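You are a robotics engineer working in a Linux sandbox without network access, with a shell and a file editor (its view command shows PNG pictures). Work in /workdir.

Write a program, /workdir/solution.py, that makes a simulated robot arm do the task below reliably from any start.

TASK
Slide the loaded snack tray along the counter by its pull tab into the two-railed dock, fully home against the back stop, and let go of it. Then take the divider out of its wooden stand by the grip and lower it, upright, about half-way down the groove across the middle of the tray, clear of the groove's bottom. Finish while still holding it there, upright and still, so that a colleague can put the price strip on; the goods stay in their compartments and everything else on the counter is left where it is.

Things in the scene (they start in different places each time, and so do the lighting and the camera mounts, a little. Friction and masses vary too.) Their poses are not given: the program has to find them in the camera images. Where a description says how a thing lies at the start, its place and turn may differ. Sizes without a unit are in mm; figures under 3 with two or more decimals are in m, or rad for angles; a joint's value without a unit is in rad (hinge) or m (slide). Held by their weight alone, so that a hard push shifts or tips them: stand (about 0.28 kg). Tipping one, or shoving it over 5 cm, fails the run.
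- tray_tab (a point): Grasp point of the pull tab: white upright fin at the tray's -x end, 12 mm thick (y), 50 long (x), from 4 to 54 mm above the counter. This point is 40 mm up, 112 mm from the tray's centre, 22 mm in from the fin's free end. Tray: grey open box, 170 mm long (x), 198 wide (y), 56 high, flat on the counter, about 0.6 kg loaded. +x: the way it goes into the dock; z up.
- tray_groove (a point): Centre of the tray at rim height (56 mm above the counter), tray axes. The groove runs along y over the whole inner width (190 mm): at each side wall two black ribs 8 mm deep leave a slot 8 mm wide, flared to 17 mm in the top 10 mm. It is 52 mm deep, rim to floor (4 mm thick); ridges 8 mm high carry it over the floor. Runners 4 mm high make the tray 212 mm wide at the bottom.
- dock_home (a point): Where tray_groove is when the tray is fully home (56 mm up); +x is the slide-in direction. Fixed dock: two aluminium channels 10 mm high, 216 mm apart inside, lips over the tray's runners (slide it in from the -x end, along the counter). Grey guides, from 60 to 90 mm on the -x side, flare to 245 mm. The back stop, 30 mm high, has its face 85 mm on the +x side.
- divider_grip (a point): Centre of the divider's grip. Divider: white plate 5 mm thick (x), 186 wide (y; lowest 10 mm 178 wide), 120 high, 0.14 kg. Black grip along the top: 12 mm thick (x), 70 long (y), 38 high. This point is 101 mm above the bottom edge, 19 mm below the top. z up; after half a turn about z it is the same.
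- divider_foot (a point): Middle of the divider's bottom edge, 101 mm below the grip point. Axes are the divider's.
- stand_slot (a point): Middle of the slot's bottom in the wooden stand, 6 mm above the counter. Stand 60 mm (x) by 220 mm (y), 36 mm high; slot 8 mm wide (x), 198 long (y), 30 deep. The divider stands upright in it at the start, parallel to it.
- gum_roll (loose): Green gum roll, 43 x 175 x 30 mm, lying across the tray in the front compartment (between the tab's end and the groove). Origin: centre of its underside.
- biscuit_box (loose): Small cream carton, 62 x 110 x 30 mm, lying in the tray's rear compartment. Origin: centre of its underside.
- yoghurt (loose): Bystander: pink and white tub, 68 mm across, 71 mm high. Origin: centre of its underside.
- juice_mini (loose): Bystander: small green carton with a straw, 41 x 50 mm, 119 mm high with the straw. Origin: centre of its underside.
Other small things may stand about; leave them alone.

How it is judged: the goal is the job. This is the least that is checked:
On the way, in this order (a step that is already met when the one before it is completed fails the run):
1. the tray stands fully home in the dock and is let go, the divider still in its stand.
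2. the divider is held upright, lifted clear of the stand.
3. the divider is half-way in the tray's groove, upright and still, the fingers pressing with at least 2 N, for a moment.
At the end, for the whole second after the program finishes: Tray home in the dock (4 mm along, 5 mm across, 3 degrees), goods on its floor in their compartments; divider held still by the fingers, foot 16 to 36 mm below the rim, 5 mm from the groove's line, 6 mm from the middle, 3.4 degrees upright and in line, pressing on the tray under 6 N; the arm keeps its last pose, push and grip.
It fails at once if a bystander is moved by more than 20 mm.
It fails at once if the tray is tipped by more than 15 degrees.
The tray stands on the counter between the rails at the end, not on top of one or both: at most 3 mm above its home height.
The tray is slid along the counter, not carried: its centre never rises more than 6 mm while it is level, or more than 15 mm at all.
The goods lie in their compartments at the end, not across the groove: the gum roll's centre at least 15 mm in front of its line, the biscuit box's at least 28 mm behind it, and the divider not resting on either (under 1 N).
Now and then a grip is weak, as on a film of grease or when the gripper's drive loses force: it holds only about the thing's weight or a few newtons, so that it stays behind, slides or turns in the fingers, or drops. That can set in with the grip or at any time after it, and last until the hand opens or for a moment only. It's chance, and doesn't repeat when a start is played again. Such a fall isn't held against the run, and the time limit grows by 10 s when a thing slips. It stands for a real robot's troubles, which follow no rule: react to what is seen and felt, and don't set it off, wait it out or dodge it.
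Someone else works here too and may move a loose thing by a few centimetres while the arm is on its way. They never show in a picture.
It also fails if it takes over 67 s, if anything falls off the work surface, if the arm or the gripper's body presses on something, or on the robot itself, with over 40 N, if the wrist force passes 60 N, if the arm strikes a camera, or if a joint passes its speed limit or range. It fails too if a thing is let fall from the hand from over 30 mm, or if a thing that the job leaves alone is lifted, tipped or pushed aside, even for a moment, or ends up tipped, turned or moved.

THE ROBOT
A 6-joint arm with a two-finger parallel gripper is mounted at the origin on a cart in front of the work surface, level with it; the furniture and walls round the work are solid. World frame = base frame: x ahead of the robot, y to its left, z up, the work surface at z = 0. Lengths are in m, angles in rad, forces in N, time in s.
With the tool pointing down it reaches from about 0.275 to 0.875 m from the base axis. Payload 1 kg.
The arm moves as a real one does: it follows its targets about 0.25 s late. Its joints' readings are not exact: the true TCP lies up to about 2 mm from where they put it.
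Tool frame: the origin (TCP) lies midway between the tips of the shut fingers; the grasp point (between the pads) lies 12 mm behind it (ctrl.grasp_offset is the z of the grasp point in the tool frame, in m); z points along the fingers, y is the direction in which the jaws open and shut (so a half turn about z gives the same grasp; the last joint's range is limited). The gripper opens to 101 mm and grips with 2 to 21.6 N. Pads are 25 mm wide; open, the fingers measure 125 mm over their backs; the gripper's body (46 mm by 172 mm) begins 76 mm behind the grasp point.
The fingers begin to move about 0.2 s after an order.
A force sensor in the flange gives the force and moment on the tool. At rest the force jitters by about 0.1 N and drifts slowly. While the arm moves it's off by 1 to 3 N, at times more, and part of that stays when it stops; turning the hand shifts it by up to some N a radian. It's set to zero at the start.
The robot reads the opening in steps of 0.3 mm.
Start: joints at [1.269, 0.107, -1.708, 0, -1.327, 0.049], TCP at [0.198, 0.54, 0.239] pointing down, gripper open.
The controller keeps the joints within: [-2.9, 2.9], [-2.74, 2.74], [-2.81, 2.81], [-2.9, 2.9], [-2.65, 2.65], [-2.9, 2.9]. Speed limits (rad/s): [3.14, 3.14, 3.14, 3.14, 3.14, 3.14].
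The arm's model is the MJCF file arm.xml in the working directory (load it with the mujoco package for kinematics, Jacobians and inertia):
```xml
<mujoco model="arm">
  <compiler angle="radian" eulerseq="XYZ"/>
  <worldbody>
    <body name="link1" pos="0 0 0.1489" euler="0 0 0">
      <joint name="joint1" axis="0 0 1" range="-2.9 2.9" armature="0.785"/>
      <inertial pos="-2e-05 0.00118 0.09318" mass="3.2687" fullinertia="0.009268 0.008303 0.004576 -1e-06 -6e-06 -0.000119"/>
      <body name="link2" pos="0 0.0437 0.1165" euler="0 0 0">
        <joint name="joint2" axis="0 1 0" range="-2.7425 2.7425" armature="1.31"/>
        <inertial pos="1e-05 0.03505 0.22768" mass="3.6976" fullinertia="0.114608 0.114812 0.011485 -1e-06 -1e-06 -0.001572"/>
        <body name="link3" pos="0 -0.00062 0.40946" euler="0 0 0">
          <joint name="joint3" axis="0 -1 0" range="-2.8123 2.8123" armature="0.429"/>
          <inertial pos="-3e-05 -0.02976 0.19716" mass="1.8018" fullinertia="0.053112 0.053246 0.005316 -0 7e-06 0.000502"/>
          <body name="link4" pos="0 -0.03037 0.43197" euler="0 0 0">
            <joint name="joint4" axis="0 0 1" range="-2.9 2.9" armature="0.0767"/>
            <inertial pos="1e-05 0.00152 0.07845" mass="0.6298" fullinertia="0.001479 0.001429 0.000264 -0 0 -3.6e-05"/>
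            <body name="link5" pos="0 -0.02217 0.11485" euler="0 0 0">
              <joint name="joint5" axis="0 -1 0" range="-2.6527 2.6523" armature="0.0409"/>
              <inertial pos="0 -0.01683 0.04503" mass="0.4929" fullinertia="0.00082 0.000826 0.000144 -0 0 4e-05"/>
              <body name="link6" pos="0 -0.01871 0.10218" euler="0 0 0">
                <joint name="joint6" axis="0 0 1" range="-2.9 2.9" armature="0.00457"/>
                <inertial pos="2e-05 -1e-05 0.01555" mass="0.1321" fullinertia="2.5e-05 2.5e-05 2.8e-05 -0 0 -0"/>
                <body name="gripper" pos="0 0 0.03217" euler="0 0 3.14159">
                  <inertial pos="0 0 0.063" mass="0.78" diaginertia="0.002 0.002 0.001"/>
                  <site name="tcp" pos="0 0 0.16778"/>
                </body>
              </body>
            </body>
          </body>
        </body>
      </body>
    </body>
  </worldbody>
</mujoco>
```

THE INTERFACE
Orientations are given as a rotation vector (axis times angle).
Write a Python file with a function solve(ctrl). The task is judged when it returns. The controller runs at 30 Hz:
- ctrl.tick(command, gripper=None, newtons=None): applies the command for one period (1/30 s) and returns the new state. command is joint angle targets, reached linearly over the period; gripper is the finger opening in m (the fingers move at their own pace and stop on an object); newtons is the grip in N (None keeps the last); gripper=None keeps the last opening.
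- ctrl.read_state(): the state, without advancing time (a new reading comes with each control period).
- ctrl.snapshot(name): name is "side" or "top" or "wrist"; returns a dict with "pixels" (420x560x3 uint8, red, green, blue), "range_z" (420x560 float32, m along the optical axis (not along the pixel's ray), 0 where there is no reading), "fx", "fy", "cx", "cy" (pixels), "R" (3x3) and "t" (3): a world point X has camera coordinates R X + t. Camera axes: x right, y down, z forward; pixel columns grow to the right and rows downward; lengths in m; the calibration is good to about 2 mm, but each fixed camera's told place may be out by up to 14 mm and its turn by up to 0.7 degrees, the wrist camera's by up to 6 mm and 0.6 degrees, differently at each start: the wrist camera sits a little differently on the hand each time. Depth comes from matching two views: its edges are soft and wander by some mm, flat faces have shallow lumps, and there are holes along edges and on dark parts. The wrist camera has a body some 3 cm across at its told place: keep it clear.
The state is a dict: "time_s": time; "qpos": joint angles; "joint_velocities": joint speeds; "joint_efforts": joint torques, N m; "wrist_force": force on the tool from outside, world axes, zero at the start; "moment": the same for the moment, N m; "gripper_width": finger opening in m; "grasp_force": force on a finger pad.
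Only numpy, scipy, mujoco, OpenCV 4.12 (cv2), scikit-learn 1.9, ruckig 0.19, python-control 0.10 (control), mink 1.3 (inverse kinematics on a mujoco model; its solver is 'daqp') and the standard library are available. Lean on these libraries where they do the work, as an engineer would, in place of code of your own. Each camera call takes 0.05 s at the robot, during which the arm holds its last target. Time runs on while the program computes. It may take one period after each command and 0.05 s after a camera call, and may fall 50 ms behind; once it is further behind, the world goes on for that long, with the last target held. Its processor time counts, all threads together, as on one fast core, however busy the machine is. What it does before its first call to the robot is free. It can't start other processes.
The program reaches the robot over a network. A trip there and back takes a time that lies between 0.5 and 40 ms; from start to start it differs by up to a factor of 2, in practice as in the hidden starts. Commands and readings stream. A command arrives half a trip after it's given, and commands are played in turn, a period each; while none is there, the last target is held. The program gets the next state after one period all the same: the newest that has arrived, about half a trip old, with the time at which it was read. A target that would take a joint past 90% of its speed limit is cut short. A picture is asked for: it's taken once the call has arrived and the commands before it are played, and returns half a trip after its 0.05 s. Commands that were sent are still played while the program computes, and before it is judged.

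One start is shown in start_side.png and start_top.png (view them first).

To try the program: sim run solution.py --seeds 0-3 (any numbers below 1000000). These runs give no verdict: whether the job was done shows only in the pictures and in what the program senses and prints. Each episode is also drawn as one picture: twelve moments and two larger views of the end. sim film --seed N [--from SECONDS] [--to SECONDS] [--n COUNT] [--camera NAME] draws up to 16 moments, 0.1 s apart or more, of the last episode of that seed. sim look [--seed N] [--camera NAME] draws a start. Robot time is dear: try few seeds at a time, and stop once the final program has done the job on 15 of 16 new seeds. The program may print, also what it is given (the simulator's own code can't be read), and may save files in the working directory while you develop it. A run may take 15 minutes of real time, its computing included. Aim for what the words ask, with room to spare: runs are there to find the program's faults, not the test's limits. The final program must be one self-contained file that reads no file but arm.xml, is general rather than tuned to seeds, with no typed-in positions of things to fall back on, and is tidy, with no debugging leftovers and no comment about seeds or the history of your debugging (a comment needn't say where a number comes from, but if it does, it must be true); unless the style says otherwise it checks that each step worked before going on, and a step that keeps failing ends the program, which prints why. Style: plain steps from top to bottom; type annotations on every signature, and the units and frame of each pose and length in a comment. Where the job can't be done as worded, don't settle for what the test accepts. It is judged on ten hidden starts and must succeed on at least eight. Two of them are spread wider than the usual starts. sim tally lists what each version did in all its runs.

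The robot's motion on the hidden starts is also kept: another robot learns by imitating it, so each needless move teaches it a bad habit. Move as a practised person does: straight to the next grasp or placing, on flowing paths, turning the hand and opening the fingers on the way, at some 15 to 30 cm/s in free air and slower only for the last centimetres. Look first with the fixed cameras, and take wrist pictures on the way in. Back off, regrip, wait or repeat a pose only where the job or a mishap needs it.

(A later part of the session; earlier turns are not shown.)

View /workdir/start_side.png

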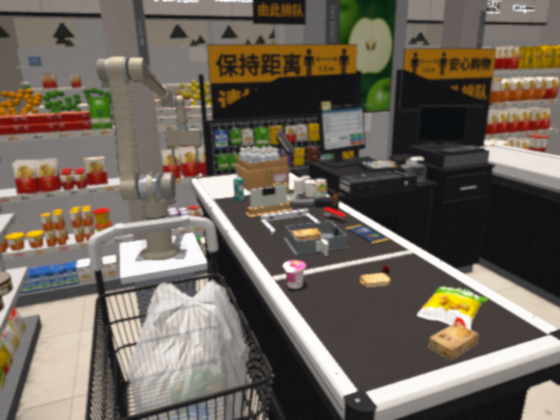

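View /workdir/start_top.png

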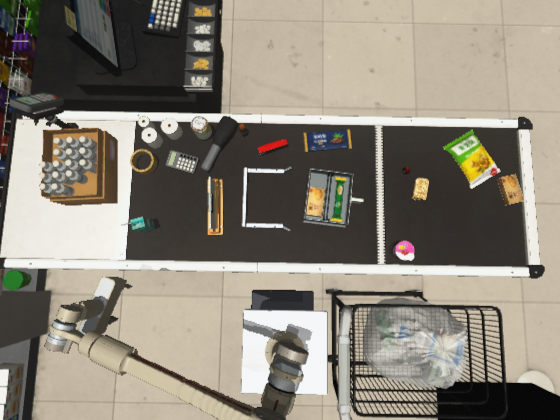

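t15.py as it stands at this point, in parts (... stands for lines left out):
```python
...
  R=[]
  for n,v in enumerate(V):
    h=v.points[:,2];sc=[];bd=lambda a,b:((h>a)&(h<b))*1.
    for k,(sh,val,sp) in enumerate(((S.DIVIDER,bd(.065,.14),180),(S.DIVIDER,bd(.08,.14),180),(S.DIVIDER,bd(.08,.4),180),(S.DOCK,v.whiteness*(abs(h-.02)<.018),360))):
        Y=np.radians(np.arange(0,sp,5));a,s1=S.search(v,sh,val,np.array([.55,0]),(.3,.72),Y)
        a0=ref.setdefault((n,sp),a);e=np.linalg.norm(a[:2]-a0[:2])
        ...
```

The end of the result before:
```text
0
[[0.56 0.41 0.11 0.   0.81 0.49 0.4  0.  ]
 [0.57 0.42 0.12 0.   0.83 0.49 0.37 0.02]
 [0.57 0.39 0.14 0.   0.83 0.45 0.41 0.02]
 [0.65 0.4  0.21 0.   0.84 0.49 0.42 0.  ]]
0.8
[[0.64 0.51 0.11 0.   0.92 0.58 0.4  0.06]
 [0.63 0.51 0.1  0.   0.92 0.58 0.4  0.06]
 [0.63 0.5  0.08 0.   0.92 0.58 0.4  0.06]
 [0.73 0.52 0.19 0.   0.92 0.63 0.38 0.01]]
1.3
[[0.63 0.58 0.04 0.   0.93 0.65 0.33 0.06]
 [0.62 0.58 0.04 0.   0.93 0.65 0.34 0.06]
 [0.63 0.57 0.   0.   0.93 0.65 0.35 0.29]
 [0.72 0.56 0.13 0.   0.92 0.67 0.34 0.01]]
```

```bash
cd /workdir; python - <<'E'
s=open('solution.py').read()
def rep(a,b):
    global s
    assert s.count(a)==1,(s.count(a),a); s=s.replace(a,b)
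a=s.index("    grid = BL(grid)");b=s.index("    across, along = np.meshgrid");s=s[:a]+s[b:]
a=s.index("        outline = BL(");b=s.index("        if score > best[1]")
s=s[:a]+'''        outline = np.clip(inside / CELL + 0.9, 0, 1).astype(np.float32)
        window = (inside > -MG).astype(np.float32)  # the outline and its near surroundings
        outline -= window * outline.sum() / window.sum()
        sums, squares = (cv2.matchTemplate(grid ** power, window, cv2.TM_CCORR) for power in (1, 2))
        spread = np.sqrt(squares - sums ** 2 / window.sum() + 5.0)  # the constant keeps an empty patch from scoring
        _, score, _, cell = cv2.minMaxLoc(cv2.matchTemplate(grid, outline / np.linalg.norm(outline), cv2.TM_CCORR) / spread)
'''+s[b:]
s=s.replace("BL = lambda x: x","MG = .03")
open('solution.py','w').write(s)
E
sed -i 's/for sig in .*/for sig in (.02,.035,.05):/; s/  S.BL=bl/  S.MG=sig/' t15.py; python t15.py
```

```text
0.02
[[ 0.66  0.53  0.01  0.    0.77  0.73  0.14  0.  ]
 [ 0.66  0.53  0.    0.    0.79  0.74  0.14  0.45]
 [ 0.53  0.42 -0.    0.    0.79  0.74  0.35  0.45]
 [ 0.75  0.32  0.39  0.    0.87  0.41  0.51  0.  ]]
0.035
[[ 0.58  0.53 -0.    0.    0.8   0.75  0.26  0.45]
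 [ 0.58  0.53 -0.    0.    0.82  0.77  0.25  0.45]
 [ 0.58  0.38 -0.    0.    0.82  0.77  0.42  0.45]
 [ 0.76  0.36  0.35  0.    0.87  0.46  0.5   0.01]]
0.05
[[ 0.6   0.46 -0.    0.    0.81  0.76  0.33  0.45]
 [ 0.6   0.46 -0.    0.    0.82  0.77  0.32  0.45]
 [ 0.6   0.37 -0.    0.    0.82  0.77  0.43  0.45]
 [ 0.76  0.38  0.34  0.    0.87  0.48  0.48  0.01]]
```

```bash
cd /workdir; sed -i 's/for sig in .*/for sig in (1,.025,.04,.06):/; s/(S.DIVIDER,bd(.08,.14),180)/(S.DIVIDER,bd(.065,.14)+2*bd(.14,1),180)/' t15.py; python t15.py
```

```text
1
[[0.56 0.41 0.11 0.   0.81 0.49 0.4  0.  ]
 [0.56 0.38 0.13 0.   0.81 0.45 0.42 0.  ]
 [0.57 0.39 0.14 0.   0.83 0.45 0.41 0.02]
 [0.65 0.4  0.21 0.   0.84 0.49 0.42 0.  ]]
0.025
[[ 0.63  0.59 -0.    0.    0.78  0.69  0.16  0.29]
 [ 0.56  0.41  0.12  0.    0.78  0.49  0.35  0.05]
 [ 0.56  0.39  0.11  0.    0.81  0.45  0.38  0.05]
 [ 0.76  0.35  0.37  0.    0.87  0.44  0.5   0.01]]
0.04
[[0.59 0.5  0.04 0.   0.8  0.59 0.29 0.05]
 [0.59 0.41 0.18 0.   0.8  0.46 0.39 0.05]
 [0.59 0.37 0.2  0.   0.82 0.43 0.44 0.05]
 [0.76 0.37 0.35 0.   0.87 0.47 0.49 0.01]]
0.06
[[0.61 0.44 0.12 0.   0.81 0.54 0.36 0.05]
 [0.61 0.41 0.2  0.   0.81 0.46 0.39 0.05]
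 [0.61 0.38 0.2  0.   0.83 0.45 0.42 0.05]
 [0.75 0.39 0.33 0.   0.87 0.49 0.47 0.01]]
```

```bash
cd /workdir; cat > t16.py <<'E'
from t1 import *
import glob,io,contextlib,time
for fn in sorted(glob.glob('data/r_*.pkl')):
    f=fn[7:11];log,pics,view=load(f)
    g=[i for i,p in enumerate(pics) if p[0]=='wrist' and p[2]['grasp_force']>5 and fk(p[2]['qpos'])[0][2]>.08]
    with contextlib.redirect_stdout(io.StringIO()):
        v=view(g[0]);h=S.divider_in_hand(v);c=v.tcp+v.axes@h[:3];d=np.r_[c[:2],np.arctan2(v.axes[1,0],v.axes[0,0])+np.pi/2]
    c=C(pics);c.i=0;v=S.top_view(c);h=v.points[:,2];o=[]
    for S.MG,val in((1,(h>.065)&(h<.14)),(.05,(h>.065)&(h<.4)),(.05,(h>.08)&(h<.4))):
        t=time.time();a,s=S.search(v,S.DIVIDER,val*1.,np.array([.55,0]),(.3,.72),np.radians(np.arange(0,180,4)));o+=[(S.relative(d,a)*[1e3,1e3,57]).round(0),round(s,2)]
    print(f,*o,round(time.time()-t,2))
E
python t16.py
```

```text
0a6f [-11.  -6.  -0.] 0.74 [-11.  -6.  -0.] 0.81 [-11.  -6.  -0.] 0.82 0.07
17a0 [-7. -8. -2.] 0.71 [-7. -8. -2.] 0.69 [-7. -8. -2.] 0.7 0.07
195c [-2. -3.  1.] 0.77 [-2. -3.  1.] 0.76 [-2. -3.  1.] 0.77 0.07
1bfd [-6. 16.  1.] 0.76 [-6. 16.  1.] 0.75 [-6. 16.  1.] 0.75 0.07
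291c [-5. -8. -2.] 0.79 [-5. -8. -2.] 0.77 [-4. -3. -2.] 0.78 0.07
2e09 [-0.  6.  1.] 0.8 [-0.  6.  1.] 0.79 [-0.  6.  1.] 0.8 0.07
3978 [  1. -28.  -2.] 0.61 [ 5.  2. -2.] 0.7 [ 5.  2. -2.] 0.7 0.07
43d3 [-12.   2.   0.] 0.82 [-12.   2.   0.] 0.81 [-12.   2.   0.] 0.85 0.07
4619 [ 0. -8.  0.] 0.68 [ 0. -8.  0.] 0.76 [ 0. -8.  0.] 0.76 0.07
4bdd [12.  9.  1.] 0.72 [12.  9.  1.] 0.72 [12.  9.  1.] 0.72 0.07
4cd0 [-1.  2.  1.] 0.77 [-1.  2.  1.] 0.76 [-1.  2.  1.] 0.77 0.07
61a9 [-3.  5.  1.] 0.66 [-3.  5.  1.] 0.73 [-2. -0.  1.] 0.75 0.07
6acb [ 3.  6. -0.] 0.71 [ 3.  6. -0.] 0.69 [ 3.  6. -0.] 0.69 0.07
6da7 [ 5. -2. -2.] 0.71 [ 5. -2. -2.] 0.7 [ 5. -2. -2.] 0.71 0.07
7e46 [ -3. -22.   0.] 0.69 [-2.  8.  0.] 0.76 [-2.  3.  0.] 0.78 0.08
8242 [-2. -3.  1.] 0.73 [-2. -3.  1.] 0.72 [-2. -3.  1.] 0.71 0.07
828b [ 1. -5.  3.] 0.58 [ 1. -5.  3.] 0.69 [ 1. -5.  3.] 0.7 0.07
8ef1 [ -5. -17.   3.] 0.8 [ -5. -17.   3.] 0.79 [ -5. -17.   3.] 0.81 0.07
9c41 [0. 9. 1.] 0.76 [0. 9. 1.] 0.75 [-1. 14.  1.] 0.78 0.07
a51e [-7.  3.  0.] 0.78 [-7.  3.  0.] 0.77 [-9. 14.  0.] 0.79 0.07
b639 [-3. 10. -1.] 0.8 [-3. 10. -1.] 0.79 [-3. 10. -1.] 0.78 0.07
bc9d [12. -2. -1.] 0.77 [12. -2. -1.] 0.76 [12. -2. -1.] 0.77 0.07
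bf47 [ 2. -6.  2.] 0.74 [ 2. -6.  2.] 0.73 [ 2. -6.  2.] 0.74 0.07
bfe5 [ 6. -8. -1.] 0.78 [ 6. -8. -1.] 0.77 [  8. -19.   3.] 0.76 0.07
c10c [  6. -45.   1.] 0.56 [6. 6. 1.] 0.68 [6. 6. 1.] 0.69 0.07
c40a [  4. -19.  -2.] 0.58 [  4. -19.  -2.] 0.73 [  4. -19.  -2.] 0.75 0.07
c87c [-4. -6.  1.] 0.77 [-4. -6.  1.] 0.76 [-4. -6.  1.] 0.79 0.07
cc43 [-12.  -1.   1.] 0.64 [ -8. -12.   1.] 0.78 [ -8. -12.   1.] 0.79 0.07
d35e [ 2. -2. -3.] 0.74 [ 2. -2. -3.] 0.72 [ 2. -2. -3.] 0.72 0.07
d772 [0. 1. 0.] 0.66 [0. 1. 0.] 0.65 [0. 1. 0.] 0.65 0.07
d9c8 [-12.   3.  -2.] 0.64 [-12.   3.  -2.] 0.74 [-10. -17.   2.] 0.75 0.07
f3f6 [-4.  3.  1.] 0.8 [-4.  3.  1.] 0.78 [-4.  3.  1.] 0.78 0.07
f618 [ -4. -15.   2.] 0.73 [ -4. -15.   2.] 0.72 [ -4. -15.   2.] 0.72 0.07
```

```bash
cd /workdir; cp solution.py old_v2.py; cat > solution.py <<'E'
"""Slide the snack tray into its dock, then hold the divider half-way down the tray's groove.

All lengths are in m, angles in rad, forces in N and times in s. The world frame is the robot's
base frame, with the counter at z = 0. Three kinds of array recur:
  place  (x, y, yaw) of a thing standing on the counter, world frame;
  pose   (x, y, z, yaw, pitch) of the TCP, world frame: the tool points down, yaw is the heading
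         of its x axis, and pitch is a further turn about its y axis;
  hold   where a gripped thing sits relative to the hand (see tray_in_hand and divider_in_hand).
The job itself is in solve(), at the end.
"""
from dataclasses import dataclass
from typing import Any, Callable

import cv2
import mujoco
import numpy as np
from scipy.spatial.transform import Rotation

cv2.setNumThreads(1)
Array = np.ndarray
Box = tuple[float, float, float, float, float, float]  # x0, x1, y0, y1, z0, z1: m, in a thing's own frame

# The robot
DT = 1 / 30                # s, control period
READING_ERROR = np.array([0, 0, 0, 0, 0, -0.007])  # rad, true joints minus readings, measured with the wrist camera
PAD_HALF = 0.0125          # m, half a pad's width, along the tool's x axis
GRIP_FORCE = 21.6          # N
OPENING = 0.042            # m, finger opening on the way to a grasp
FREE_SPEED = 0.28          # m/s
TURN_SPEED = 1.3           # rad/s
HOVER = 0.070              # m, height above a grasp from which the fingers come down
LOOK_Z = 0.175             # m, world height of the TCP when passing over the dock
TRIES = 5                  # attempts at a step before giving up

# The things
HELD_WIDTH = 0.012         # m, thickness of the tab and of the divider's grip
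TAB_BACK = 0.112           # m, from the tray's centre back to the tab's grasp point, along the tray's x
TAB_Z = 0.040              # m, world height of the tab's grasp point
RIM_Z = 0.056              # m, world height of the tray's rim
MOUTH = -0.145             # m, dock frame: x of the tray's centre when its front reaches the channels
TRAY_FLOOR_Z = 0.004       # m, world height of the groove's bottom
STAND_FLOOR_Z = 0.006      # m, world height of the bottom of the stand's slot
DIVIDER_HEIGHT = 0.120     # m
DIVIDER_HALF = 0.093       # m, half the divider's width
GRIP_HALF = 0.0346         # m, half the grip's length as the depth camera sees it
GRIP_ABOVE_FOOT = 0.099    # m, where the pads take the divider's grip
FLANGE_ABOVE_FOOT = 0.256  # m, from the held divider's foot up to the force sensor
CARRY_Z = RIM_Z + 0.028    # m, world height of the divider's foot while it is carried
FOOT_Z = RIM_Z - 0.026     # m, world height of the divider's foot half-way down the groove

CELL = 0.005               # m, cell size of the maps in which things are searched for


@dataclass(frozen=True)
class Shape:
    """What a thing looks like to a depth camera."""
    name: str
    band: tuple[float, float]  # m, world heights between which its points are used
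    boxes: tuple[Box, ...]


TRAY = Shape("tray", (0.039, 0.064), (
    (-0.085, 0.085, -0.099, -0.095, 0.0, 0.056), (-0.085, 0.085, 0.095, 0.099, 0.0, 0.056),  # side walls
    (-0.085, -0.081, -0.099, 0.099, 0.0, 0.056), (0.081, 0.085, -0.099, 0.099, 0.0, 0.056),  # end walls
    (-0.134, -0.085, -0.006, 0.006, 0.004, 0.054)))                                          # tab
DOCK = Shape("dock", (0.005, 0.036), (
    (-0.060, 0.085, 0.1025, 0.1155, 0.0, 0.010), (-0.060, 0.085, -0.1155, -0.1025, 0.0, 0.010),  # channels
    (0.085, 0.096, -0.116, 0.116, 0.0, 0.030)))                                                  # back stop
DIVIDER = Shape("divider", (0.065, 0.140), (
    (-0.0025, 0.0025, -0.093, 0.093, 0.006, 0.126),  # plate, standing in the stand
    (-0.006, 0.006, -0.035, 0.035, 0.088, 0.126)))   # grip


class Failure(Exception):
    """A step could not be done; the message says why."""


# ---------------------------------------------------------------- geometry

def turn_z(yaw: float) -> Array:
    """Rotation matrix about z."""
    c, s = np.cos(yaw), np.sin(yaw)
    return np.array([[c, -s, 0], [s, c, 0], [0, 0, 1]])


def tool_axes(yaw: float, pitch: float) -> Array:
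    """The tool's axes (columns) in the world frame."""
    c, s = np.cos(pitch), np.sin(pitch)
    return turn_z(yaw) @ np.array([[c, 0, s], [0, -1, 0], [s, 0, -c]])


def wrap(angle: float, period: float = 2 * np.pi) -> float:
    """The equivalent angle nearest to zero."""
    return (angle + period / 2) % period - period / 2


def to_local(place: Array, points: Array) -> Array:
    """World points (m) in the frame of a thing at `place`."""
    return (points - [place[0], place[1], 0]) @ turn_z(place[2])


def to_world(place: Array, point: tuple[float, float, float]) -> Array:
    """A point (m) in the frame of a thing at `place`, in the world frame."""
    return turn_z(place[2]) @ point + [place[0], place[1], 0]


def shifted(place: Array, x: float, y: float, yaw: float = 0.0) -> Array:
    """The place that lies at (x, y, yaw) in the frame of a thing at `place`."""
    return np.r_[to_world(place, (x, y, 0))[:2], place[2] + yaw]


def relative(origin: Array, place: Array) -> Array:
    """`place` as (x, y, yaw) in the frame of a thing at `origin`."""
    return np.r_[to_local(origin, np.r_[place[:2], 0])[:2], wrap(place[2] - origin[2])]


def raised(pose: Array, height: float) -> Array:
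    """The same pose, `height` m higher."""
    return pose + [0, 0, height, 0, 0]


def backward(place: Array, distance: float) -> Array:
    """The change of pose that goes `distance` m against the x axis of a thing at `place`."""
    return np.r_[-distance * turn_z(place[2])[:, 0], 0, 0]


# ---------------------------------------------------------------- arm

def progress(time: float, duration: float, ramp: float) -> float:
    """Share of a stroke done after `time`: its speed rises and falls along half cosines, `ramp` s each."""
    def travelled(t: float) -> float:
        t = max(t, 0.0)
        return t - ramp / 2 if t > ramp else (t - ramp / np.pi * np.sin(np.pi * t / ramp)) / 2
    return (travelled(time) - travelled(time - duration + ramp)) / (duration - ramp)


class Arm:
    """Streams a path made of straight strokes that overlap in time, so that its corners are rounded."""

    def __init__(self, ctrl: Any, model: mujoco.MjModel) -> None:
        self.ctrl, self.model, self.data = ctrl, model, mujoco.MjData(model)
        self.state = ctrl.read_state()
        self.joints = np.array(self.state["qpos"])  # last commanded
        self.base = np.r_[self.pose()[:4], 0.0]     # pose to which the unfinished strokes add
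        self.target = self.base.copy()              # pose last commanded
        self.strokes: list[tuple[float, float, float, Array]] = []  # start, duration, ramp (s), change of pose
        self.clock = 0.0                            # s of path commanded
        self.opening: float | None = None           # m, finger opening asked for
        self.wrenches = [np.r_[self.state["wrist_force"], self.state["moment"]]]

    def kinematics(self, joints: Array) -> tuple[Array, Array]:
        """TCP position (m) and tool axes in the world frame."""
        self.data.qpos[:] = joints + READING_ERROR
        mujoco.mj_kinematics(self.model, self.data)
        return self.data.site_xpos[0].copy(), self.data.site_xmat[0].reshape(3, 3).copy()

    def pose(self) -> Array:
        """The pose as read from the joints."""
        tcp, axes = self.kinematics(self.state["qpos"])
        return np.r_[tcp, np.arctan2(axes[0, 1], -axes[1, 1]), np.arcsin(axes[2, 0])]

    def distance(self, point: Array) -> float:
        """Horizontal distance (m) from the TCP to a world point, place or pose."""
        return float(np.linalg.norm(self.pose()[:2] - point[:2]))

    def wrench(self, periods: int) -> Array:
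        """Mean force (N) and moment (N m) at the flange over the last periods, world axes."""
        return np.mean(self.wrenches[-periods:], axis=0)

    def force(self, periods: int) -> Array:
        """Mean force (N) at the flange over the last periods, world axes."""
        return self.wrench(periods)[:3]

    def gripping(self) -> bool:
        """Whether something still keeps the fingers apart."""
        return self.state["gripper_width"] > 0.75 * HELD_WIDTH

    def firm(self) -> bool:
        """Whether the fingers press with the force asked for."""
        return self.state["grasp_force"] > 0.85 * GRIP_FORCE

    def goal(self) -> Array:
        """The pose at which the queued strokes end."""
        return self.base + sum(change for *_, change in self.strokes)

    def time_left(self) -> float:
        """Time until the queued strokes have been commanded."""
        return max([start + duration - self.clock for start, duration, *_ in self.strokes], default=0.0)

    def add(self, change: Array, speed: float, ramp: float, delay: float = 0.0) -> None:
        """Lay a stroke of at most `speed` m/s over the path; it takes `ramp` s to gain and to lose speed."""
        cruise = max(np.linalg.norm(change[:3]) / speed, np.abs(change[3:]).max() / TURN_SPEED, ramp)
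        self.strokes.append((self.clock + delay, cruise + ramp, ramp, change))

    def move(self, pose: Array, speed: float, ramp: float, overlap: float | None = None) -> None:
        """Queue a stroke to `pose` that sets off `overlap` s (by default its ramp) before the others end."""
        if np.abs(pose - self.goal()).max() > 1e-6:
            delay = self.time_left() - (ramp if overlap is None else overlap)
            self.add(pose - self.goal(), speed, ramp, max(delay, 0.0))

    def brake(self) -> None:
        """Drop the queued strokes and let the arm run out to the pose last commanded."""
        self.strokes, self.base = [], self.target.copy()

    def halt(self) -> None:
        """Drop the queued strokes and aim at where the arm is now, so that it stops pressing on."""
        self.strokes, self.base = [], self.pose()
        self.base[3] = self.target[3] + wrap(self.base[3] - self.target[3])

    def step(self) -> None:
        """Command one period of the path."""
        self.clock += DT
        self.base = self.base + sum(change for start, span, _, change in self.strokes if start + span <= self.clock)
        self.strokes = [stroke for stroke in self.strokes if stroke[0] + stroke[1] > self.clock]
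        self.target = self.base + sum(change * progress(self.clock - start, span, ramp)
                                      for start, span, ramp, change in self.strokes)
        wanted, jacobian = tool_axes(*self.target[3:]), np.zeros((6, 6))
        for _ in range(3):
            tcp, axes = self.kinematics(self.joints)
            mujoco.mj_comPos(self.model, self.data)
            mujoco.mj_jacSite(self.model, self.data, jacobian[:3], jacobian[3:], 0)
            error = np.r_[self.target[:3] - tcp, Rotation.from_matrix(wanted @ axes.T).as_rotvec()]
            self.joints = self.joints + np.linalg.solve(jacobian.T @ jacobian + 1e-6 * np.eye(6), jacobian.T @ error)
        if np.abs(error).max() > 0.002 or np.any(np.abs(self.joints) > self.model.jnt_range[:, 1] - 0.03):
            raise Failure("the next pose is out of the arm's reach")
        self.state = self.ctrl.tick(self.joints, self.opening, GRIP_FORCE)
        self.wrenches.append(np.r_[self.state["wrist_force"], self.state["moment"]])

    def run(self, until: Callable[[], bool] = lambda: False, within: float = 0.001) -> bool:
        """Follow the path. True once `until` holds; False once the TCP is `within` m of the path's end, or overdue."""
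        deadline = self.clock + self.time_left() + 1.0
        while not until():
            arrived = not self.strokes and np.linalg.norm(self.pose()[:3] - self.base[:3]) < within
            if arrived or self.clock > deadline:
                return False
            self.step()
        return True

    def wait(self, seconds: float, until: Callable[[], bool] = lambda: False) -> bool:
        """Follow the path for a time. True if `until` came to hold."""
        deadline = self.clock + seconds
        while self.clock < deadline and not until():
            self.step()
        return until()


# ---------------------------------------------------------------- cameras

@dataclass
class View:
    """A wrist picture as points, levelled so that the counter is at z = 0."""
    points: Array  # m, world frame
    eye: Array     # m, world position of the camera
    tcp: Array     # m, world position of the TCP when the picture was taken
    axes: Array    # the tool's axes then, world frame
    shot: dict     # the picture as it came

    def hand(self) -> Array:
        """The TCP and the tool's heading as a place."""
        return np.r_[self.tcp[:2], np.arctan2(self.axes[1, 0], self.axes[0, 0])]

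    def in_tool_frame(self) -> Array:
        """The points (m) in the tool frame."""
        return (self.points - self.tcp) @ self.axes

    def band(self, shape: Shape) -> Array:
        """The points (m, world frame) that lie at a shape's heights and are not on the fingers."""
        points = self.points[(self.points[:, 2] > shape.band[0]) & (self.points[:, 2] < shape.band[1])]
        x, y, z = ((points - self.tcp) @ self.axes).T  # m, tool frame
        return points[~((np.abs(x) < 0.018) & (np.abs(y) > 0.008) & (np.abs(y) < 0.07) & (z < 0.012))]

    def sees_past(self, point: Array) -> bool:
        """Whether the picture shows this world point (m) to be empty space."""
        x, y, z = self.shot["R"] @ (point - self.eye)  # m, camera frame
        row, column = round(self.shot["cy"] + self.shot["fy"] * y / z), round(self.shot["cx"] + self.shot["fx"] * x / z)
        patch = self.shot["range_z"][max(row - 3, 0):max(row + 4, 0), max(column - 3, 0):max(column + 4, 0)]
        return patch.shape == (7, 7) and np.percentile(patch, 30) > z + 0.015


def camera_points(shot: dict, stride: int) -> Array:
    """Points (m, camera frame) of every `stride`-th pixel that has a depth."""
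    depth = shot["range_z"][::stride, ::stride]
    row, column = np.nonzero(depth > 0)
    z = depth[row, column]
    return np.c_[(column * stride - shot["cx"]) / shot["fx"] * z, (row * stride - shot["cy"]) / shot["fy"] * z, z]


def counter_plane(points: Array, pivot: Array, plane: Array, gates: tuple[float, ...]) -> Array:
    """Refine the counter's apparent plane: its slopes along world x and y, and its height (m) under `pivot`.

    Each round uses the points within the next of the `gates` (m) of the plane so far.
    """
    design = np.c_[points[:, :2] - pivot[:2], np.ones(len(points))]
    for gate in gates:
        near = np.abs(design @ plane - points[:, 2]) < gate
        if near.sum() > 500:
            plane = np.linalg.lstsq(design[near], points[near, 2], rcond=None)[0]
    return plane


def levelling(plane: Array) -> Array:
    """The rotation that makes a plane with these slopes level."""
    return Rotation.from_rotvec([-plane[1], plane[0], 0]).as_matrix()


class WristCamera:
    """The wrist camera, corrected sideways by where it sees the pads, and in tilt and height by the counter."""

    def __init__(self, ctrl: Any, arm: Arm) -> None:
        """Calibrate from one picture of the open fingers, with the arm at rest."""
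        self.ctrl = ctrl
        before = ctrl.read_state()["qpos"]
        shot = ctrl.snapshot("wrist")
        tcp, axes = arm.kinematics((before + ctrl.read_state()["qpos"]) / 2)
        self.told_axes = axes.T @ shot["R"].T                           # camera axes in the tool frame
        self.told_position = axes.T @ (-shot["R"].T @ shot["t"] - tcp)  # m, tool frame
        seen = camera_points(shot, 1) @ self.told_axes.T + self.told_position
        seen = seen[np.all(np.abs(seen - [0, 0, -0.015]) < [0.03, 0.07, 0.006], axis=1)]  # m, tool frame: the pads
        corners = np.zeros((2, 3))  # m, tool frame: where each pad's face meets its finger's +x side
        for corner, side in zip(corners, (-1, 1)):
            x, y, _ = seen[seen[:, 1] * side > 0].T
            if len(x) < 100:
                raise Failure("the wrist camera does not see the fingers")
            edge = np.percentile(x, 90)
            corner[1] = np.median(y[np.abs(x - edge + PAD_HALF) < 0.008])
            corner[0] = np.median(x[((y - corner[1]) * side > 0.002) & (x > edge - 0.002)])
        twist = turn_z(np.arctan2(*(corners[1] - corners[0])[:2]))
        self.axes = twist @ self.told_axes
        self.position = twist @ (self.told_position - corners.mean(axis=0)) + [PAD_HALF, 0, 0]  # m, tool frame
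        self.plane: Array | None = None  # the counter as last seen, with its slopes along the tool's x and y

    def look(self) -> View:
        """Take a picture; the arm need not be at rest."""
        shot = self.ctrl.snapshot("wrist")
        axes = shot["R"].T @ self.told_axes.T
        tcp = -shot["R"].T @ shot["t"] - axes @ self.told_position
        points = camera_points(shot, 2) @ (axes @ self.axes).T + axes @ self.position  # m from the TCP, world axes
        low = points[::5] + tcp
        low = low[np.abs(low[:, 2]) < 0.012]  # m, world frame: about counter height
        if self.plane is None:
            flat = np.array([0, 0, np.percentile(low[:, 2], 35)])
            plane = counter_plane(low, tcp, flat, (0.004, 0.002, 0.0015, 0.0015))
        else:
            plane = np.r_[np.linalg.solve(axes[:2, :2].T, self.plane[:2]), self.plane[2]]
            if tcp[2] > 0.12:  # m, world height below which too little of the counter is in view
                plane = counter_plane(low, tcp, plane, (0.0015, 0.0015, 0.0015))
        self.plane = np.r_[axes[:2, :2].T @ plane[:2], plane[2]]
        level, origin = levelling(plane), tcp - [0, 0, plane[2]]
        return View(points @ level.T + origin, level @ axes @ self.position + origin, tcp, axes, shot)


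# ---------------------------------------------------------------- finding things

def search(points: Array, values: Array, shape: Shape, centre: Array, span: tuple[float, float],
           yaws: Array) -> tuple[Array, float]:
    """Best place, and its score (0 to 1), for a shape's outline in a map of the world points' `values` (0 to 1).

    Places are tried up to `span` (m, along world x and y) from `centre` (m, world frame).
    """
    half = int(np.abs(np.array(shape.boxes)[:, :4]).max() * 1.3 / CELL)
    size = 2 * (np.array(span) / CELL).astype(int) + 2 * half + 1
    cells = np.round((points[:, :2] - centre[:2]) / CELL).astype(int) + size // 2
    keep = (values > 0) & np.all((cells >= 0) & (cells < size), axis=1)
    grid = np.zeros(size, np.float32)
    np.maximum.at(grid, tuple(cells[keep].T), values[keep].astype(np.float32))
    world_y, world_x = np.meshgrid(*[np.arange(-half, half + 1) * CELL] * 2)
    best_place, best_score = centre, -1.0
    for yaw in yaws:
        x, y = np.cos(yaw) * world_x + np.sin(yaw) * world_y, np.cos(yaw) * world_y - np.sin(yaw) * world_x
        inside = np.max([np.minimum(np.minimum(x - x0, x1 - x), np.minimum(y - y0, y1 - y))
                         for x0, x1, y0, y1, _, _ in shape.boxes], axis=0)  # m, negative outside
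        outline = np.clip(inside / CELL + 0.9, 0, 1).astype(np.float32)
        window = (inside > -0.05).astype(np.float32)  # the outline and 0.05 m around it
        outline -= window * outline.sum() / window.sum()
        sums, squares = (cv2.matchTemplate(grid ** power, window, cv2.TM_CCORR) for power in (1, 2))
        spread = np.sqrt(squares - sums ** 2 / window.sum() + 5.0)  # the constant keeps an empty patch from scoring
        scores = cv2.matchTemplate(grid, outline / np.linalg.norm(outline), cv2.TM_CCORR) / spread
        _, score, _, cell = cv2.minMaxLoc(scores)
        if score > best_score:
            best_place, best_score = np.r_[centre[:2] + (np.array(cell[::-1]) + half - size // 2) * CELL, yaw], score
    return best_place, best_score


def survey(ctrl: Any) -> tuple[Array, Array, Array]:
    """Rough places of the dock, the tray and the divider, from the fixed camera overhead."""
    shot = ctrl.snapshot("top")
    whiteness = shot["pixels"][shot["range_z"] > 0].min(axis=1) / 255
    points, eye = (camera_points(shot, 1) - shot["t"]) @ shot["R"], -shot["R"].T @ shot["t"]  # m, world frame
    middle, reach = np.array([0.55, 0.0]), (0.30, 0.72)  # m, world x and y: middle and half size of the arm's work area
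    low = points[::5]
    low = low[np.all(np.abs(low - [*middle, 0]) < [*reach, 0.04], axis=1)]
    plane = counter_plane(low, eye, np.array([0, 0, np.median(low[:, 2])]), (0.015, 0.008, 0.005, 0.005))
    points = (points - eye) @ levelling(plane).T + eye - [0, 0, plane[2]]
    height = points[:, 2]  # m above the counter

    def find(shape: Shape, values: Array, centre: Array, span: tuple[float, float], yaws: Array) -> Array:
        place, score = search(points, values, shape, centre, span, yaws)
        if score < 0.3:
            raise Failure(f"the top camera does not show the {shape.name}")
        return place

    bright_and_low = whiteness * ((height > 0.002) & (height < 0.038))
    dock = find(DOCK, bright_and_low, middle, reach, np.radians(np.arange(0, 360, 5)))
    about_rim_high = np.minimum((height - 0.02) / 0.025, 1) * (height < 0.075)
    tray = find(TRAY, about_rim_high, shifted(dock, -0.25, 0), (0.2, 0.2),  # m: all the room before the dock's mouth
                dock[2] + np.radians(np.arange(-48, 49, 4)))
    divider = find(DIVIDER, 1.0 * (height > DIVIDER.band[0]), middle, reach, np.radians(np.arange(0, 180, 4)))
    return dock, tray, divider


def fit(view: View, shape: Shape, place: Array) -> Array | None:
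    """Refine a place by drawing the faces that the camera can see onto the points; None if too few lie on them."""
    boxes = np.array(shape.boxes)
    lows, highs = boxes[:, 0::2], boxes[:, 1::2]
    gates = (0.015, 0.012, 0.008, 0.005, 0.004, 0.003, 0.003, 0.003, 0.003)  # m, how far off a point may be, by round
    points = view.band(shape)
    local = to_local(place, points)
    points = points[np.all((local > lows.min(axis=0) - gates[0]) & (local < highs.max(axis=0) + gates[0]), axis=1)]
    points = points[::len(points) // 1200 + 1]
    eye, faces = to_local(place, view.eye), []
    for low, high in zip(lows, highs):
        for axis in range(3):
            for level, outward in ((low[axis], -1), (high[axis], 1)):
                if (eye[axis] - level) * outward > -0.02:  # m; faces seen edge-on count too, as depth edges are soft
                    face = np.array([low, high])
                    face[:, axis] = level
                    faces.append(face)
    face_lows, face_highs = np.swapaxes(faces, 0, 1)
    for gate in gates:
        local = to_local(place, points)
        gaps = local[:, None] - np.clip(local[:, None], face_lows, face_highs)
        gap = gaps[np.arange(len(local)), (gaps ** 2).sum(axis=2).argmin(axis=1)]
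        distance = np.linalg.norm(gap, axis=1) + 1e-9
        normal, weight = gap / distance[:, None], np.clip(1 - (distance / gate) ** 2, 0, 1)
        slopes = np.c_[normal[:, :2], local[:, 0] * normal[:, 1] - local[:, 1] * normal[:, 0]] * weight[:, None]
        step = np.linalg.solve(slopes.T @ slopes + np.diag([1, 1, 0.01]), slopes.T @ (distance * weight))
        place = shifted(place, *step)
    return place if np.sum(weight > 0.5) >= 150 else None


def align_ends(view: View, place: Array, guess: Array) -> Array:
    """Shift a divider's place along the plate to an end in plain view, or else as near `guess` as the points allow."""
    x, y, _ = to_local(place, view.band(DIVIDER)).T  # m, divider's frame
    along = y[(np.abs(x) < 0.004) & (np.abs(y) < DIVIDER_HALF + 0.04)]
    ends = dict(zip((-1, 1), np.percentile(along, (1, 99))))
    shift = np.clip(relative(place, guess)[1], ends[1] - DIVIDER_HALF, ends[-1] + DIVIDER_HALF)
    camera_end = 1 if to_local(place, view.tcp + view.axes[:, 0])[1] > 0 else -1
    edge_on = abs(to_local(place, view.eye)[0]) < 0.04  # m; a finger may then hide the other end
    for side in (camera_end,) if edge_on else (-camera_end, camera_end):
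        beyond = ends[side] + side * 0.005  # m, divider's y
        if any(view.sees_past(to_world(place, (0, beyond, z))) for z in (0.07, 0.12)):  # m, world heights
            shift = ends[side] - side * DIVIDER_HALF
    return shifted(place, 0, shift)


def locate(view: View, shape: Shape, guess: Array) -> Array | None:
    """Place of a thing in a wrist picture, up to 0.07 m from the place `guess`; None if it is not there."""
    points = view.band(shape)
    yaws = guess[2] + np.radians(np.arange(-20, 21, 4))
    place, score = search(points, np.ones(len(points)), shape, guess, (0.07, 0.07), yaws)
    place = fit(view, shape, place) if score > 0.42 else None
    if shape is DIVIDER and place is not None:  # its flat faces say little about where it is along them
        place = fit(view, shape, align_ends(view, place, guess))
        return None if place is None else align_ends(view, place, guess)
    return place


def tray_in_hand(view: View) -> Array:
    """How the tray is held: its centre (m) and yaw relative to the TCP and the tool's heading, seen from above."""
    tray = fit(view, TRAY, shifted(view.hand(), TAB_BACK - 0.004, 0))  # m; a tab that slips comes nearer
    if tray is None:
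        raise Failure("the wrist camera does not show the tray at the fingers")
    return relative(view.hand(), tray)


def divider_in_hand(view: View) -> Array | None:
    """How the divider is held: the middle of its top edge (m, tool frame) and its turn about the tool's y axis.

    None if it is not between the fingers.
    """
    points = view.in_tool_frame()  # m; kept: a slab in the plane of the jaws, between the fingers and the camera
    points = points[np.all((points > [PAD_HALF + 0.004, -0.009, -0.075]) & (points < [0.11, 0.009, 0.075]), axis=1)]
    flat, y = points[:, ::2], points[:, 1]
    top = flat[(np.abs(y) < 0.0013) & (flat[:, 1] < 0.02)]
    if len(top) < 60:
        return None
    dx, dz, *origin = cv2.fitLine(top.astype(np.float32), cv2.DIST_L1, 0, 1e-4, 1e-3).ravel()
    tilt = np.arctan2(dz * np.sign(dx), abs(dx))
    edge = np.array([np.cos(tilt), np.sin(tilt)])
    along, down = (flat - origin) @ edge, (flat - origin) @ [-edge[1], edge[0]]  # m, along and below the top edge
    plate = y[(down > 0.005) & (down < 0.045) & (y < 0)]
    if len(plate) < 60:
        return None
    face = np.median(plate)  # m, tool's y of the plate's face on the camera's side
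    grip = along[(np.abs(y - face + 0.003) < 0.002) & (np.abs(down - 0.012) < 0.014)]  # it stands proud of that face
    if len(grip) < 15:
        return None
    grip_end = np.median(grip[grip > np.percentile(grip, 96) - 0.001])
    x, z = origin + (grip_end - GRIP_HALF) * edge
    return np.array([x, face + DIVIDER.boxes[0][1], z, tilt])


def slip(before: Array, after: Array) -> float:
    """How far (m) an end of the divider has moved in the fingers between two holds."""
    return np.hypot(*(after - before)[[0, 2]]) + abs(after[3] - before[3]) * DIVIDER_HALF


def is_home(dock: Array, tray: Array) -> bool:
    """Whether a tray at this place is fully home."""
    return bool(np.all(np.abs(relative(dock, tray)) < [0.003, 0.0045, np.radians(2.5)]))  # m, m, rad; dock frame


# ---------------------------------------------------------------- gripping

def tab_pose(arm: Arm, tray: Array, hold: Array | None = None) -> Array:
    """The pose for a tray at this place, held as given or else at the tab's grasp point."""
    if hold is None:
        hold = np.array([TAB_BACK, 0, 0])
    yaw = arm.target[3] + wrap(tray[2] - hold[2] - arm.target[3])
    return np.r_[tray[:2] - turn_z(yaw)[:2, :2] @ hold[:2], TAB_Z + arm.ctrl.grasp_offset, yaw, 0]


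def grip_pose(arm: Arm, place: Array, foot_z: float = STAND_FLOOR_Z, hold: Array | None = None) -> Array:
    """The pose for an upright divider at this place, its foot at world height `foot_z`, held as given or squarely."""
    if hold is None:
        hold = np.array([0, 0, GRIP_ABOVE_FOOT - DIVIDER_HEIGHT + arm.ctrl.grasp_offset, 0])
    outward = np.arctan2(place[1], place[0]) / 2  # of the two equal grasps, the one nearer this spares the last joint
    yaw = outward + wrap(place[2] + np.pi / 2 - outward, np.pi)
    return np.r_[np.r_[place[:2], foot_z + DIVIDER_HEIGHT] - tool_axes(yaw, hold[3]) @ hold[:3], yaw, hold[3]]


def close_fingers(arm: Arm) -> bool:
    """Finish the queued descent and grip. False if the fingers land on something or close on the wrong thickness."""
    zero, goal = arm.force(6), arm.goal()

    def landed() -> bool:
        return arm.force(2)[2] - zero[2] > 7.0  # N, upward

    def shut() -> bool:
        return arm.state["grasp_force"] > 2.0 and abs(arm.state["gripper_width"] - HELD_WIDTH) < 0.0015  # N, m

    arm.run(lambda: landed() or np.linalg.norm(arm.pose()[:3] - goal[:3]) < 0.008)  # m; the fingers start late
    if not landed():
        arm.opening = 0.0
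        arm.wait(1.0, lambda: landed() or shut())
        arm.wait(2 * DT)
        if shut() and not landed():
            return True
    arm.halt()
    return False


def open_fingers(arm: Arm) -> None:
    """Let go, and return as soon as the pads are clear."""
    arm.opening = OPENING
    if not arm.wait(1.5, lambda: arm.state["gripper_width"] > HELD_WIDTH + 0.004):  # m
        raise Failure("the fingers do not open")


def take(arm: Arm, camera: WristCamera, shape: Shape, place: Array, pose_for: Callable[[Arm, Array], Array]) -> None:
    """Go to a thing last seen at `place`, aiming by wrist pictures on the way in, and grip it."""
    for _ in range(TRIES):
        arm.move(raised(pose_for(arm, place), HOVER), FREE_SPEED, 0.6)
        arm.run(lambda: arm.time_left() < 0.7 and arm.distance(arm.goal()) < 0.115)  # s, m
        seen = locate(camera.look(), shape, place)
        if seen is None:
            arm.run(within=0.01)
            seen = locate(camera.look(), shape, place)
        if seen is None:
            raise Failure(f"the {shape.name} is no longer standing where it was")
        arm.add(pose_for(arm, seen) - pose_for(arm, place), 0.15, 0.25)
        place, grasp = seen, pose_for(arm, seen)
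        arm.move(grasp, 0.13, 0.3, overlap=0.5)

        arm.run(lambda: arm.target[2] < grasp[2] + 0.048)  # m; a last look while the fingertips are still above it
        seen = locate(camera.look(), shape, place)
        if seen is None or np.linalg.norm((pose_for(arm, seen) - grasp)[:2]) > 0.01:  # m
            print(f"The {shape.name} is not where the hand was heading; aiming again.")
            arm.brake()
            place = place if seen is None else seen
            continue
        arm.add(pose_for(arm, seen) - grasp, 0.1, 0.15)
        place = seen
        if close_fingers(arm):
            return
        print(f"Missed the {shape.name}; trying again.")
        arm.move(raised(arm.goal(), max(grasp[2] + HOVER - arm.goal()[2], 0)), 0.15, 0.3)
        open_fingers(arm)
        arm.run(within=0.01)
    raise Failure(f"could not grip the {shape.name}")


# ---------------------------------------------------------------- the tray

def pass_over_dock(arm: Arm, camera: WristCamera, dock: Array, tray: Array) -> Array:
    """Set off for the tab by way of the dock. Returns the dock's place as the wrist camera sees it."""
    arm.opening = OPENING
    arm.move(np.r_[dock[:2], LOOK_Z, tab_pose(arm, tray)[3:]], FREE_SPEED, 0.6)
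    arm.move(raised(tab_pose(arm, tray), HOVER), FREE_SPEED, 0.6)
    arm.run(lambda: arm.distance(dock) < 0.05 or to_local(dock, arm.pose()[:3])[0] < 0.02)  # m; m, dock's x
    seen = locate(camera.look(), DOCK, dock)
    if seen is None:
        raise Failure("the wrist camera does not show the dock")
    return seen


def slide_home(arm: Arm, camera: WristCamera, dock: Array) -> None:
    """Line the held tray up with the dock and push it in until it meets the back stop."""
    arm.halt()  # or the servos would press ever harder for the last fraction of a millimetre of the descent
    zero = arm.force(4)
    height = arm.goal()[2]  # m, world height of the TCP
    sideways = 0.0          # m, dock's y: the line along which the tray goes in
    hold = tray_in_hand(camera.look())

    def pose_at(depth: float) -> Array:  # depth: m, dock's x of the tray's centre
        pose = tab_pose(arm, shifted(dock, depth, sideways), hold)
        return raised(pose, height - pose[2])

    def depth_now() -> float:
        return to_local(dock, arm.pose()[:3])[0] + hold[0]

    def resistance() -> Array:  # N, dock's axes
        return (arm.force(2) - zero) @ turn_z(dock[2])

    def blocked() -> bool:
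        return resistance()[0] < -9.0  # N, well over what sliding takes

    for _ in range(TRIES):
        if depth_now() < MOUTH:  # in line a little before the channels, and gently into them
            arm.move(pose_at(np.clip(depth_now() + 0.01, MOUTH - 0.022, MOUTH - 0.008)), 0.08, 0.3)
            arm.move(pose_at(MOUTH + 0.012), 0.06, 0.3)
        arm.move(pose_at(max(-0.008, depth_now())), 0.13, 0.3)
        arm.move(pose_at(0.003), 0.03, 0.25)  # m; a little too far, to press it against the stop
        arm.run(lambda: blocked() or depth_now() > MOUTH / 2)
        if not blocked():
            before = pose_at(0.0)
            hold[0] = tray_in_hand(camera.look())[0]  # the tab may have slid in the fingers
            arm.add(pose_at(0.0) - before, 0.05, 0.25)
            arm.wait(arm.time_left() + 0.2, blocked)
        caught, pushed_to = blocked() and depth_now() < -0.005, np.sign(resistance()[1])
        arm.halt()
        if not caught:
            arm.add(backward(dock, 0.002), 0.05, 0.1)  # m; takes the push off for letting go
            return

        print("The tray caught on the dock; easing it back.")
        arm.add(backward(dock, 0.012), 0.05, 0.2)  # m
        arm.run(within=0.003)
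        view = camera.look()
        hold = tray_in_hand(view)
        if abs(hold[2]) < np.radians(1):  # it was in line, so the line is at fault
            sideways += 0.0015 * pushed_to
        if not arm.firm() or abs(hold[0] - TAB_BACK) > 0.004 or abs(hold[2]) > np.radians(1):  # m, rad
            print("The tab slips in the fingers; gripping it again.")
            open_fingers(arm)
            arm.move(tab_pose(arm, shifted(view.hand(), *hold)), 0.05, 0.25)
            arm.run(within=0.002)
            if not close_fingers(arm):
                raise Failure("could not grip the tab again")
            height, hold = arm.pose()[2], tray_in_hand(camera.look())
    raise Failure("the tray keeps catching on the dock")


def leave_tray(arm: Arm, camera: WristCamera, dock: Array, divider: Array) -> Array:
    """Let go of the tab and set off for the divider. Returns the tray's place, seen in passing."""
    open_fingers(arm)
    arm.move(raised(arm.goal() + backward(dock, 0.003), 0.055), 0.2, 0.3)  # m; fingertips clear of the rim
    hover = raised(grip_pose(arm, divider), HOVER)
    crest = (arm.goal() + hover) / 2
    crest[2] = LOOK_Z + 0.015  # m, world height
    arm.move(crest, FREE_SPEED, 0.6, overlap=0.35)
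    arm.move(hover, FREE_SPEED, 0.6)
    arm.run(lambda: to_local(dock, arm.pose()[:3])[0] > -0.015)  # m, dock's x
    tray = locate(camera.look(), TRAY, dock)
    if tray is None:
        raise Failure("the wrist camera does not show the tray in the dock")
    return tray


# ---------------------------------------------------------------- the divider

def regrip(arm: Arm, camera: WristCamera, place: Array, floor_z: float) -> Array:
    """Stand a slipping divider in the slot at `place` (bottom at world height `floor_z`) and grip it afresh.

    Returns the new hold.
    """
    arm.brake()
    arm.run(within=0.003)
    hold = divider_in_hand(camera.look()) if arm.gripping() else None
    if hold is None:  # it has dropped into the slot, and the shut fingers must open above it
        arm.move(raised(arm.goal(), max(floor_z + DIVIDER_HEIGHT + 0.008 - arm.goal()[2], 0)), 0.1, 0.15)  # m
    elif np.linalg.norm(grip_pose(arm, place, floor_z, hold)[:3] - arm.goal()[:3]) > 0.002:  # m
        zero = arm.force(3)
        arm.move(grip_pose(arm, place, floor_z, hold), 0.06, 0.25)
        if arm.run(lambda: arm.force(2)[2] - zero[2] > 4.0, within=0.002):  # N, upward
            arm.halt()
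    open_fingers(arm)
    arm.wait(0.15)
    arm.move(grip_pose(arm, place, floor_z), 0.1, 0.25)
    hold = divider_in_hand(camera.look()) if close_fingers(arm) else None
    if hold is None:
        raise Failure("could not grip the divider again")
    return hold


def lift_divider(arm: Arm, camera: WristCamera) -> tuple[Array, Array]:
    """Start the gripped divider on its way up out of the stand. Returns the place where it stood and the hold."""
    view = camera.look()
    first = divider_in_hand(view)
    if first is None:
        raise Failure("the wrist camera does not show the divider in the fingers")
    place = shifted(view.hand(), first[0], -first[1], -np.pi / 2)
    for _ in range(TRIES):
        start = arm.pose()[2]  # m, world height
        arm.move(raised(arm.goal(), CARRY_Z - STAND_FLOOR_Z), 0.14, 0.3)
        arm.run(lambda: not arm.firm() or arm.pose()[2] > start + 0.008)  # m; its foot is still in the slot
        hold = divider_in_hand(camera.look()) if arm.firm() else None
        if hold is not None and slip(first, hold) < 0.003:  # m
            return place, hold
        print("The divider slips in the fingers; gripping it again in its stand.")
        first = regrip(arm, camera, place, STAND_FLOOR_Z)
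    raise Failure("the divider keeps slipping out of the fingers")


def carry_divider(arm: Arm, camera: WristCamera, tray: Array, hold: Array) -> tuple[Array, Array | None]:
    """Bring the divider over the groove. Returns the tray's place and the hold, which is None if it was lost."""
    arm.move(grip_pose(arm, tray, CARRY_Z, hold), FREE_SPEED, 0.5, overlap=0.35)
    for to_go, over_tray in ((0.65 * arm.distance(tray), False), (0.04, True)):  # m
        arm.run(lambda: not arm.gripping() or arm.distance(arm.goal()) < to_go)
        view = camera.look()
        hold = divider_in_hand(view)
        if hold is None or not arm.gripping():
            return tray, None
        if over_tray:
            tray = locate(view, TRAY, tray)
            if tray is None:
                raise Failure("the wrist camera does not show the tray under the divider")
        arm.add(grip_pose(arm, tray, CARRY_Z, hold) - arm.goal(), 0.15, 0.2)
    return tray, hold


def lower_divider(arm: Arm, camera: WristCamera, dock: Array, tray: Array, hold: Array) -> None:
    """Lower the divider half-way down the groove and make sure that it is well held there, upright and free."""
    aim = np.zeros(3)  # m, world frame: correction to the tray's place, learnt from contacts
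    for _ in range(TRIES + 2):
        zero = arm.wrench(8)
        arm.move(grip_pose(arm, tray + aim, FOOT_Z, hold), 0.06, 0.3, overlap=0.25)
        stopped = arm.run(lambda: not arm.gripping() or np.linalg.norm(arm.force(2) - zero[:3]) > 5.0)  # N
        if not arm.gripping():
            arm.halt()
        elif stopped:
            print("The divider meets resistance; lifting it to aim again.")
            force, moment = np.split(arm.wrench(2) - zero, 2)
            about_foot = moment + np.cross([0, 0, FLANGE_ABOVE_FOOT], force)
            axes = tool_axes(arm.pose()[3], 0.0)
            aim[:2] -= 0.0012 * np.sign(about_foot @ axes[:, 1]) * axes[:2, 0]  # m, away from the end that struck
            arm.halt()
            arm.move(raised(arm.goal(), 0.012), 0.06, 0.2)  # m
            arm.run()
        else:
            arm.wait(0.3)  # the arm comes to rest

        view = camera.look()
        before, hold, tray = hold, divider_in_hand(view), locate(view, TRAY, tray)
        if tray is None or not is_home(dock, tray):
            raise Failure("the tray has left its home")
        if hold is not None and not stopped and slip(before, hold) > 0.002:  # m; it has moved: is it still moving?
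            arm.wait(0.3)
            before, hold = hold, divider_in_hand(camera.look())
            if hold is not None and slip(before, hold) > 0.001:  # m
                hold = None
        if hold is None or not arm.firm() or hold[2] > -0.018:  # m, tool's z: too little of the pads on the grip
            print("The divider slips in the fingers; gripping it again in the groove.")
            hold = regrip(arm, camera, tray + aim, TRAY_FLOOR_Z)
            continue
        error = np.abs(grip_pose(arm, tray + aim, FOOT_Z, hold) - arm.pose())  # m and rad, world frame
        if not stopped and np.all(error < [0.0025, 0.0025, 0.004, np.radians(1.5), np.radians(1.5)]):
            return
    raise Failure("the divider does not come to rest half-way down the groove")


# ---------------------------------------------------------------- the job

def solve(ctrl: Any) -> None:
    """Do the job, or print why it had to stop."""
    arm = Arm(ctrl, mujoco.MjModel.from_xml_path("arm.xml"))
    try:
        # 1. Find the things from overhead, and calibrate the wrist camera.
        arm.step()
        dock, tray, divider = survey(ctrl)
        camera = WristCamera(ctrl, arm)

        # 2. Slide the tray home by its tab and let go.
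        dock = pass_over_dock(arm, camera, dock, tray)
        for _ in range(TRIES):
            take(arm, camera, TRAY, tray, tab_pose)
            slide_home(arm, camera, dock)
            tray = leave_tray(arm, camera, dock, divider)
            if is_home(dock, tray):
                break
            print("The tray is not home yet; going back to push it in.")
            arm.brake()
        else:
            raise Failure("the tray does not stay home")

        # 3. Take the divider out of its stand and bring it over the groove.
        for _ in range(TRIES):
            take(arm, camera, DIVIDER, divider, grip_pose)
            divider, hold = lift_divider(arm, camera)
            tray, hold = carry_divider(arm, camera, tray, hold)
            if hold is not None:
                break
            print("The divider has left the fingers; looking for it in its stand.")
            arm.brake()
            arm.opening = OPENING
        else:
            raise Failure("the divider keeps leaving the fingers")

        # 4. Lower it half-way down the groove and keep holding it.
        lower_divider(arm, camera, dock, tray, hold)
        print("Done: the tray is home and the divider is held half-way down its groove.")
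    except Failure as reason:
        print(f"Stopped: {reason}.")
E
awk 'length>120{print FILENAME": "FNR}' solution.py
python - <<'E'
s=open('mk.sh').read()
s=s.replace("class _Rec:",'''_dh=divider_in_hand;_th=tray_in_hand;_ih=is_home;_se=search;_sc=[]
def divider_in_hand(v):
    h=_dh(v);print('  hold',None if h is None else (h*[1e3,1e3,1e3,57.3]).round(2),v.tcp.round(3));_sc.append((v,h));return h
def tray_in_hand(v):
    h=_th(v);print('  tray in hand' if h[0]>.109 else '  TAB SLID',(h*[1e3,1e3,57.3]).round(2));return h
def is_home(d,t):
    print('  home?',(relative(d,t)*[1e3,1e3,57.3]).round(2));_sc.append((d,t));return _ih(d,t)
_ss={}
def search(p,v,sh,c,sp,y):
    r=_se(p,v,sh,c,sp,y);k=sh.name+('W' if sp[0]<.1 else 'T');_ss[k]=min(_ss.get(k,1),round(r[1],2));return r
def _final():
    try:
        (v,h),(d,t)=[x for x in _sc if isinstance(x[0],View)][-1],[x for x in _sc if not isinstance(x[0],View)][-1]
        dn=v.axes@[-np.sin(h[3]),0,np.cos(h[3])];f=to_local(t,v.tcp+v.axes@h[:3]+.12*dn)*1e3
        print('  FINAL tray',(relative(d,t)*[1e3,1e3,57.3]).round(1),'foot xy',f[:2].round(1),'below rim',round(56-f[2],1),'tilt',round(np.degrees(np.arccos(-dn[2])),1),'yaw',round(np.degrees(wrap(v.hand()[2]-t[2]+np.pi/2,np.pi)),1),'scores',list(_ss.values()))
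    except Exception as e: print('  no final',e)
class _Rec:''').replace("    _a=r.read_state()","    _final()")
open('mk.sh','w').write(s)
E
./mk.sh; sim run dev.py --seeds 17,40-44 | bash sm2.sh
```

```text
seed 17: ran (18.87 s, 0.3 s of it while the program computed)
  peaks : {'wrist_N': 6.57, 'joint_speed': 0.52}
    Done: the tray is home and the divider is held half-way down its groove.
      FINAL tray [-0.5  0.1 -0.2] foot xy [ 0.3 -0.9] below rim 25.7 tilt 0.2 yaw -0.0 scores [0.8, 0.59, 0.77, 0.79, 0.56, 0.69]
    after: dF [-0.1 -0.   0. ] minforce 21.6
    data/r_9c41.pkl
seed 40: ran (19.42 s, 0.27 s of it while the program computed)
  peaks : {'wrist_N': 5.27, 'joint_speed': 0.5}
    Done: the tray is home and the divider is held half-way down its groove.
      FINAL tray [-0.6 -0.4 -0. ] foot xy [ 0.1 -0.3] below rim 25.6 tilt 0.0 yaw 0.1 scores [0.82, 0.61, 0.78, 0.81, 0.57, 0.68]
    after: dF [-0.3 -0.2  0.1] minforce 21.6
    data/r_5248.pkl
seed 41: ran (18.87 s, 0.26 s of it while the program computed)
  peaks : {'wrist_N': 5.82, 'joint_speed': 0.52}
    Done: the tray is home and the divider is held half-way down its groove.
      FINAL tray [-0.6 -0.1 -0.1] foot xy [-0.   0.2] below rim 25.5 tilt 0.2 yaw 0.0 scores [0.8, 0.58, 0.75, 0.85, 0.57, 0.69]
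    after: dF [-0.1 -0.1 -0.2] minforce 21.6
    data/r_3b11.pkl
seed 42: ran (20.76 s, 0.32 s of it while the program computed)
  peaks : {'wrist_N': 5.36, 'joint_speed': 0.41}
    Done: the tray is home and the divider is held half-way down its groove.
      FINAL tray [-0.4 -0.  -0. ] foot xy [ 0.1 -0.1] below rim 25.8 tilt 0.2 yaw 0.0 scores [0.79, 0.62, 0.78, 0.83, 0.58, 0.65]
    after: dF [-0.2 -0.2  0.2] minforce 21.6
    data/r_dcaa.pkl
seed 43: ran (20.76 s, 0.26 s of it while the program computed)
  peaks : {'wrist_N': 4.73, 'joint_speed': 0.39}
    Done: the tray is home and the divider is held half-way down its groove.
      FINAL tray [-0.7 -0.5  0. ] foot xy [ 0.1 -0.6] below rim 25.5 tilt 0.1 yaw 0.0 scores [0.82, 0.57, 0.77, 0.8, 0.59, 0.68]
    after: dF [-0.2 -0.3 -0. ] minforce 21.6
    data/r_0dbd.pkl
seed 44: ran (21.29 s, 0.26 s of it while the program computed)
  peaks : {'wrist_N': 5.85, 'joint_speed': 0.43}
    Done: the tray is home and the divider is held half-way down its groove.
      FINAL tray [-0.7 -0.4  0. ] foot xy [-0.  -0.1] below rim 25.4 tilt 0.0 yaw 0.0 scores [0.85, 0.59, 0.71, 0.8, 0.56, 0.66]
    after: dF [-0.3  0.1 -0. ] minforce 21.6
    data/r_2a70.pkl
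6 run
```

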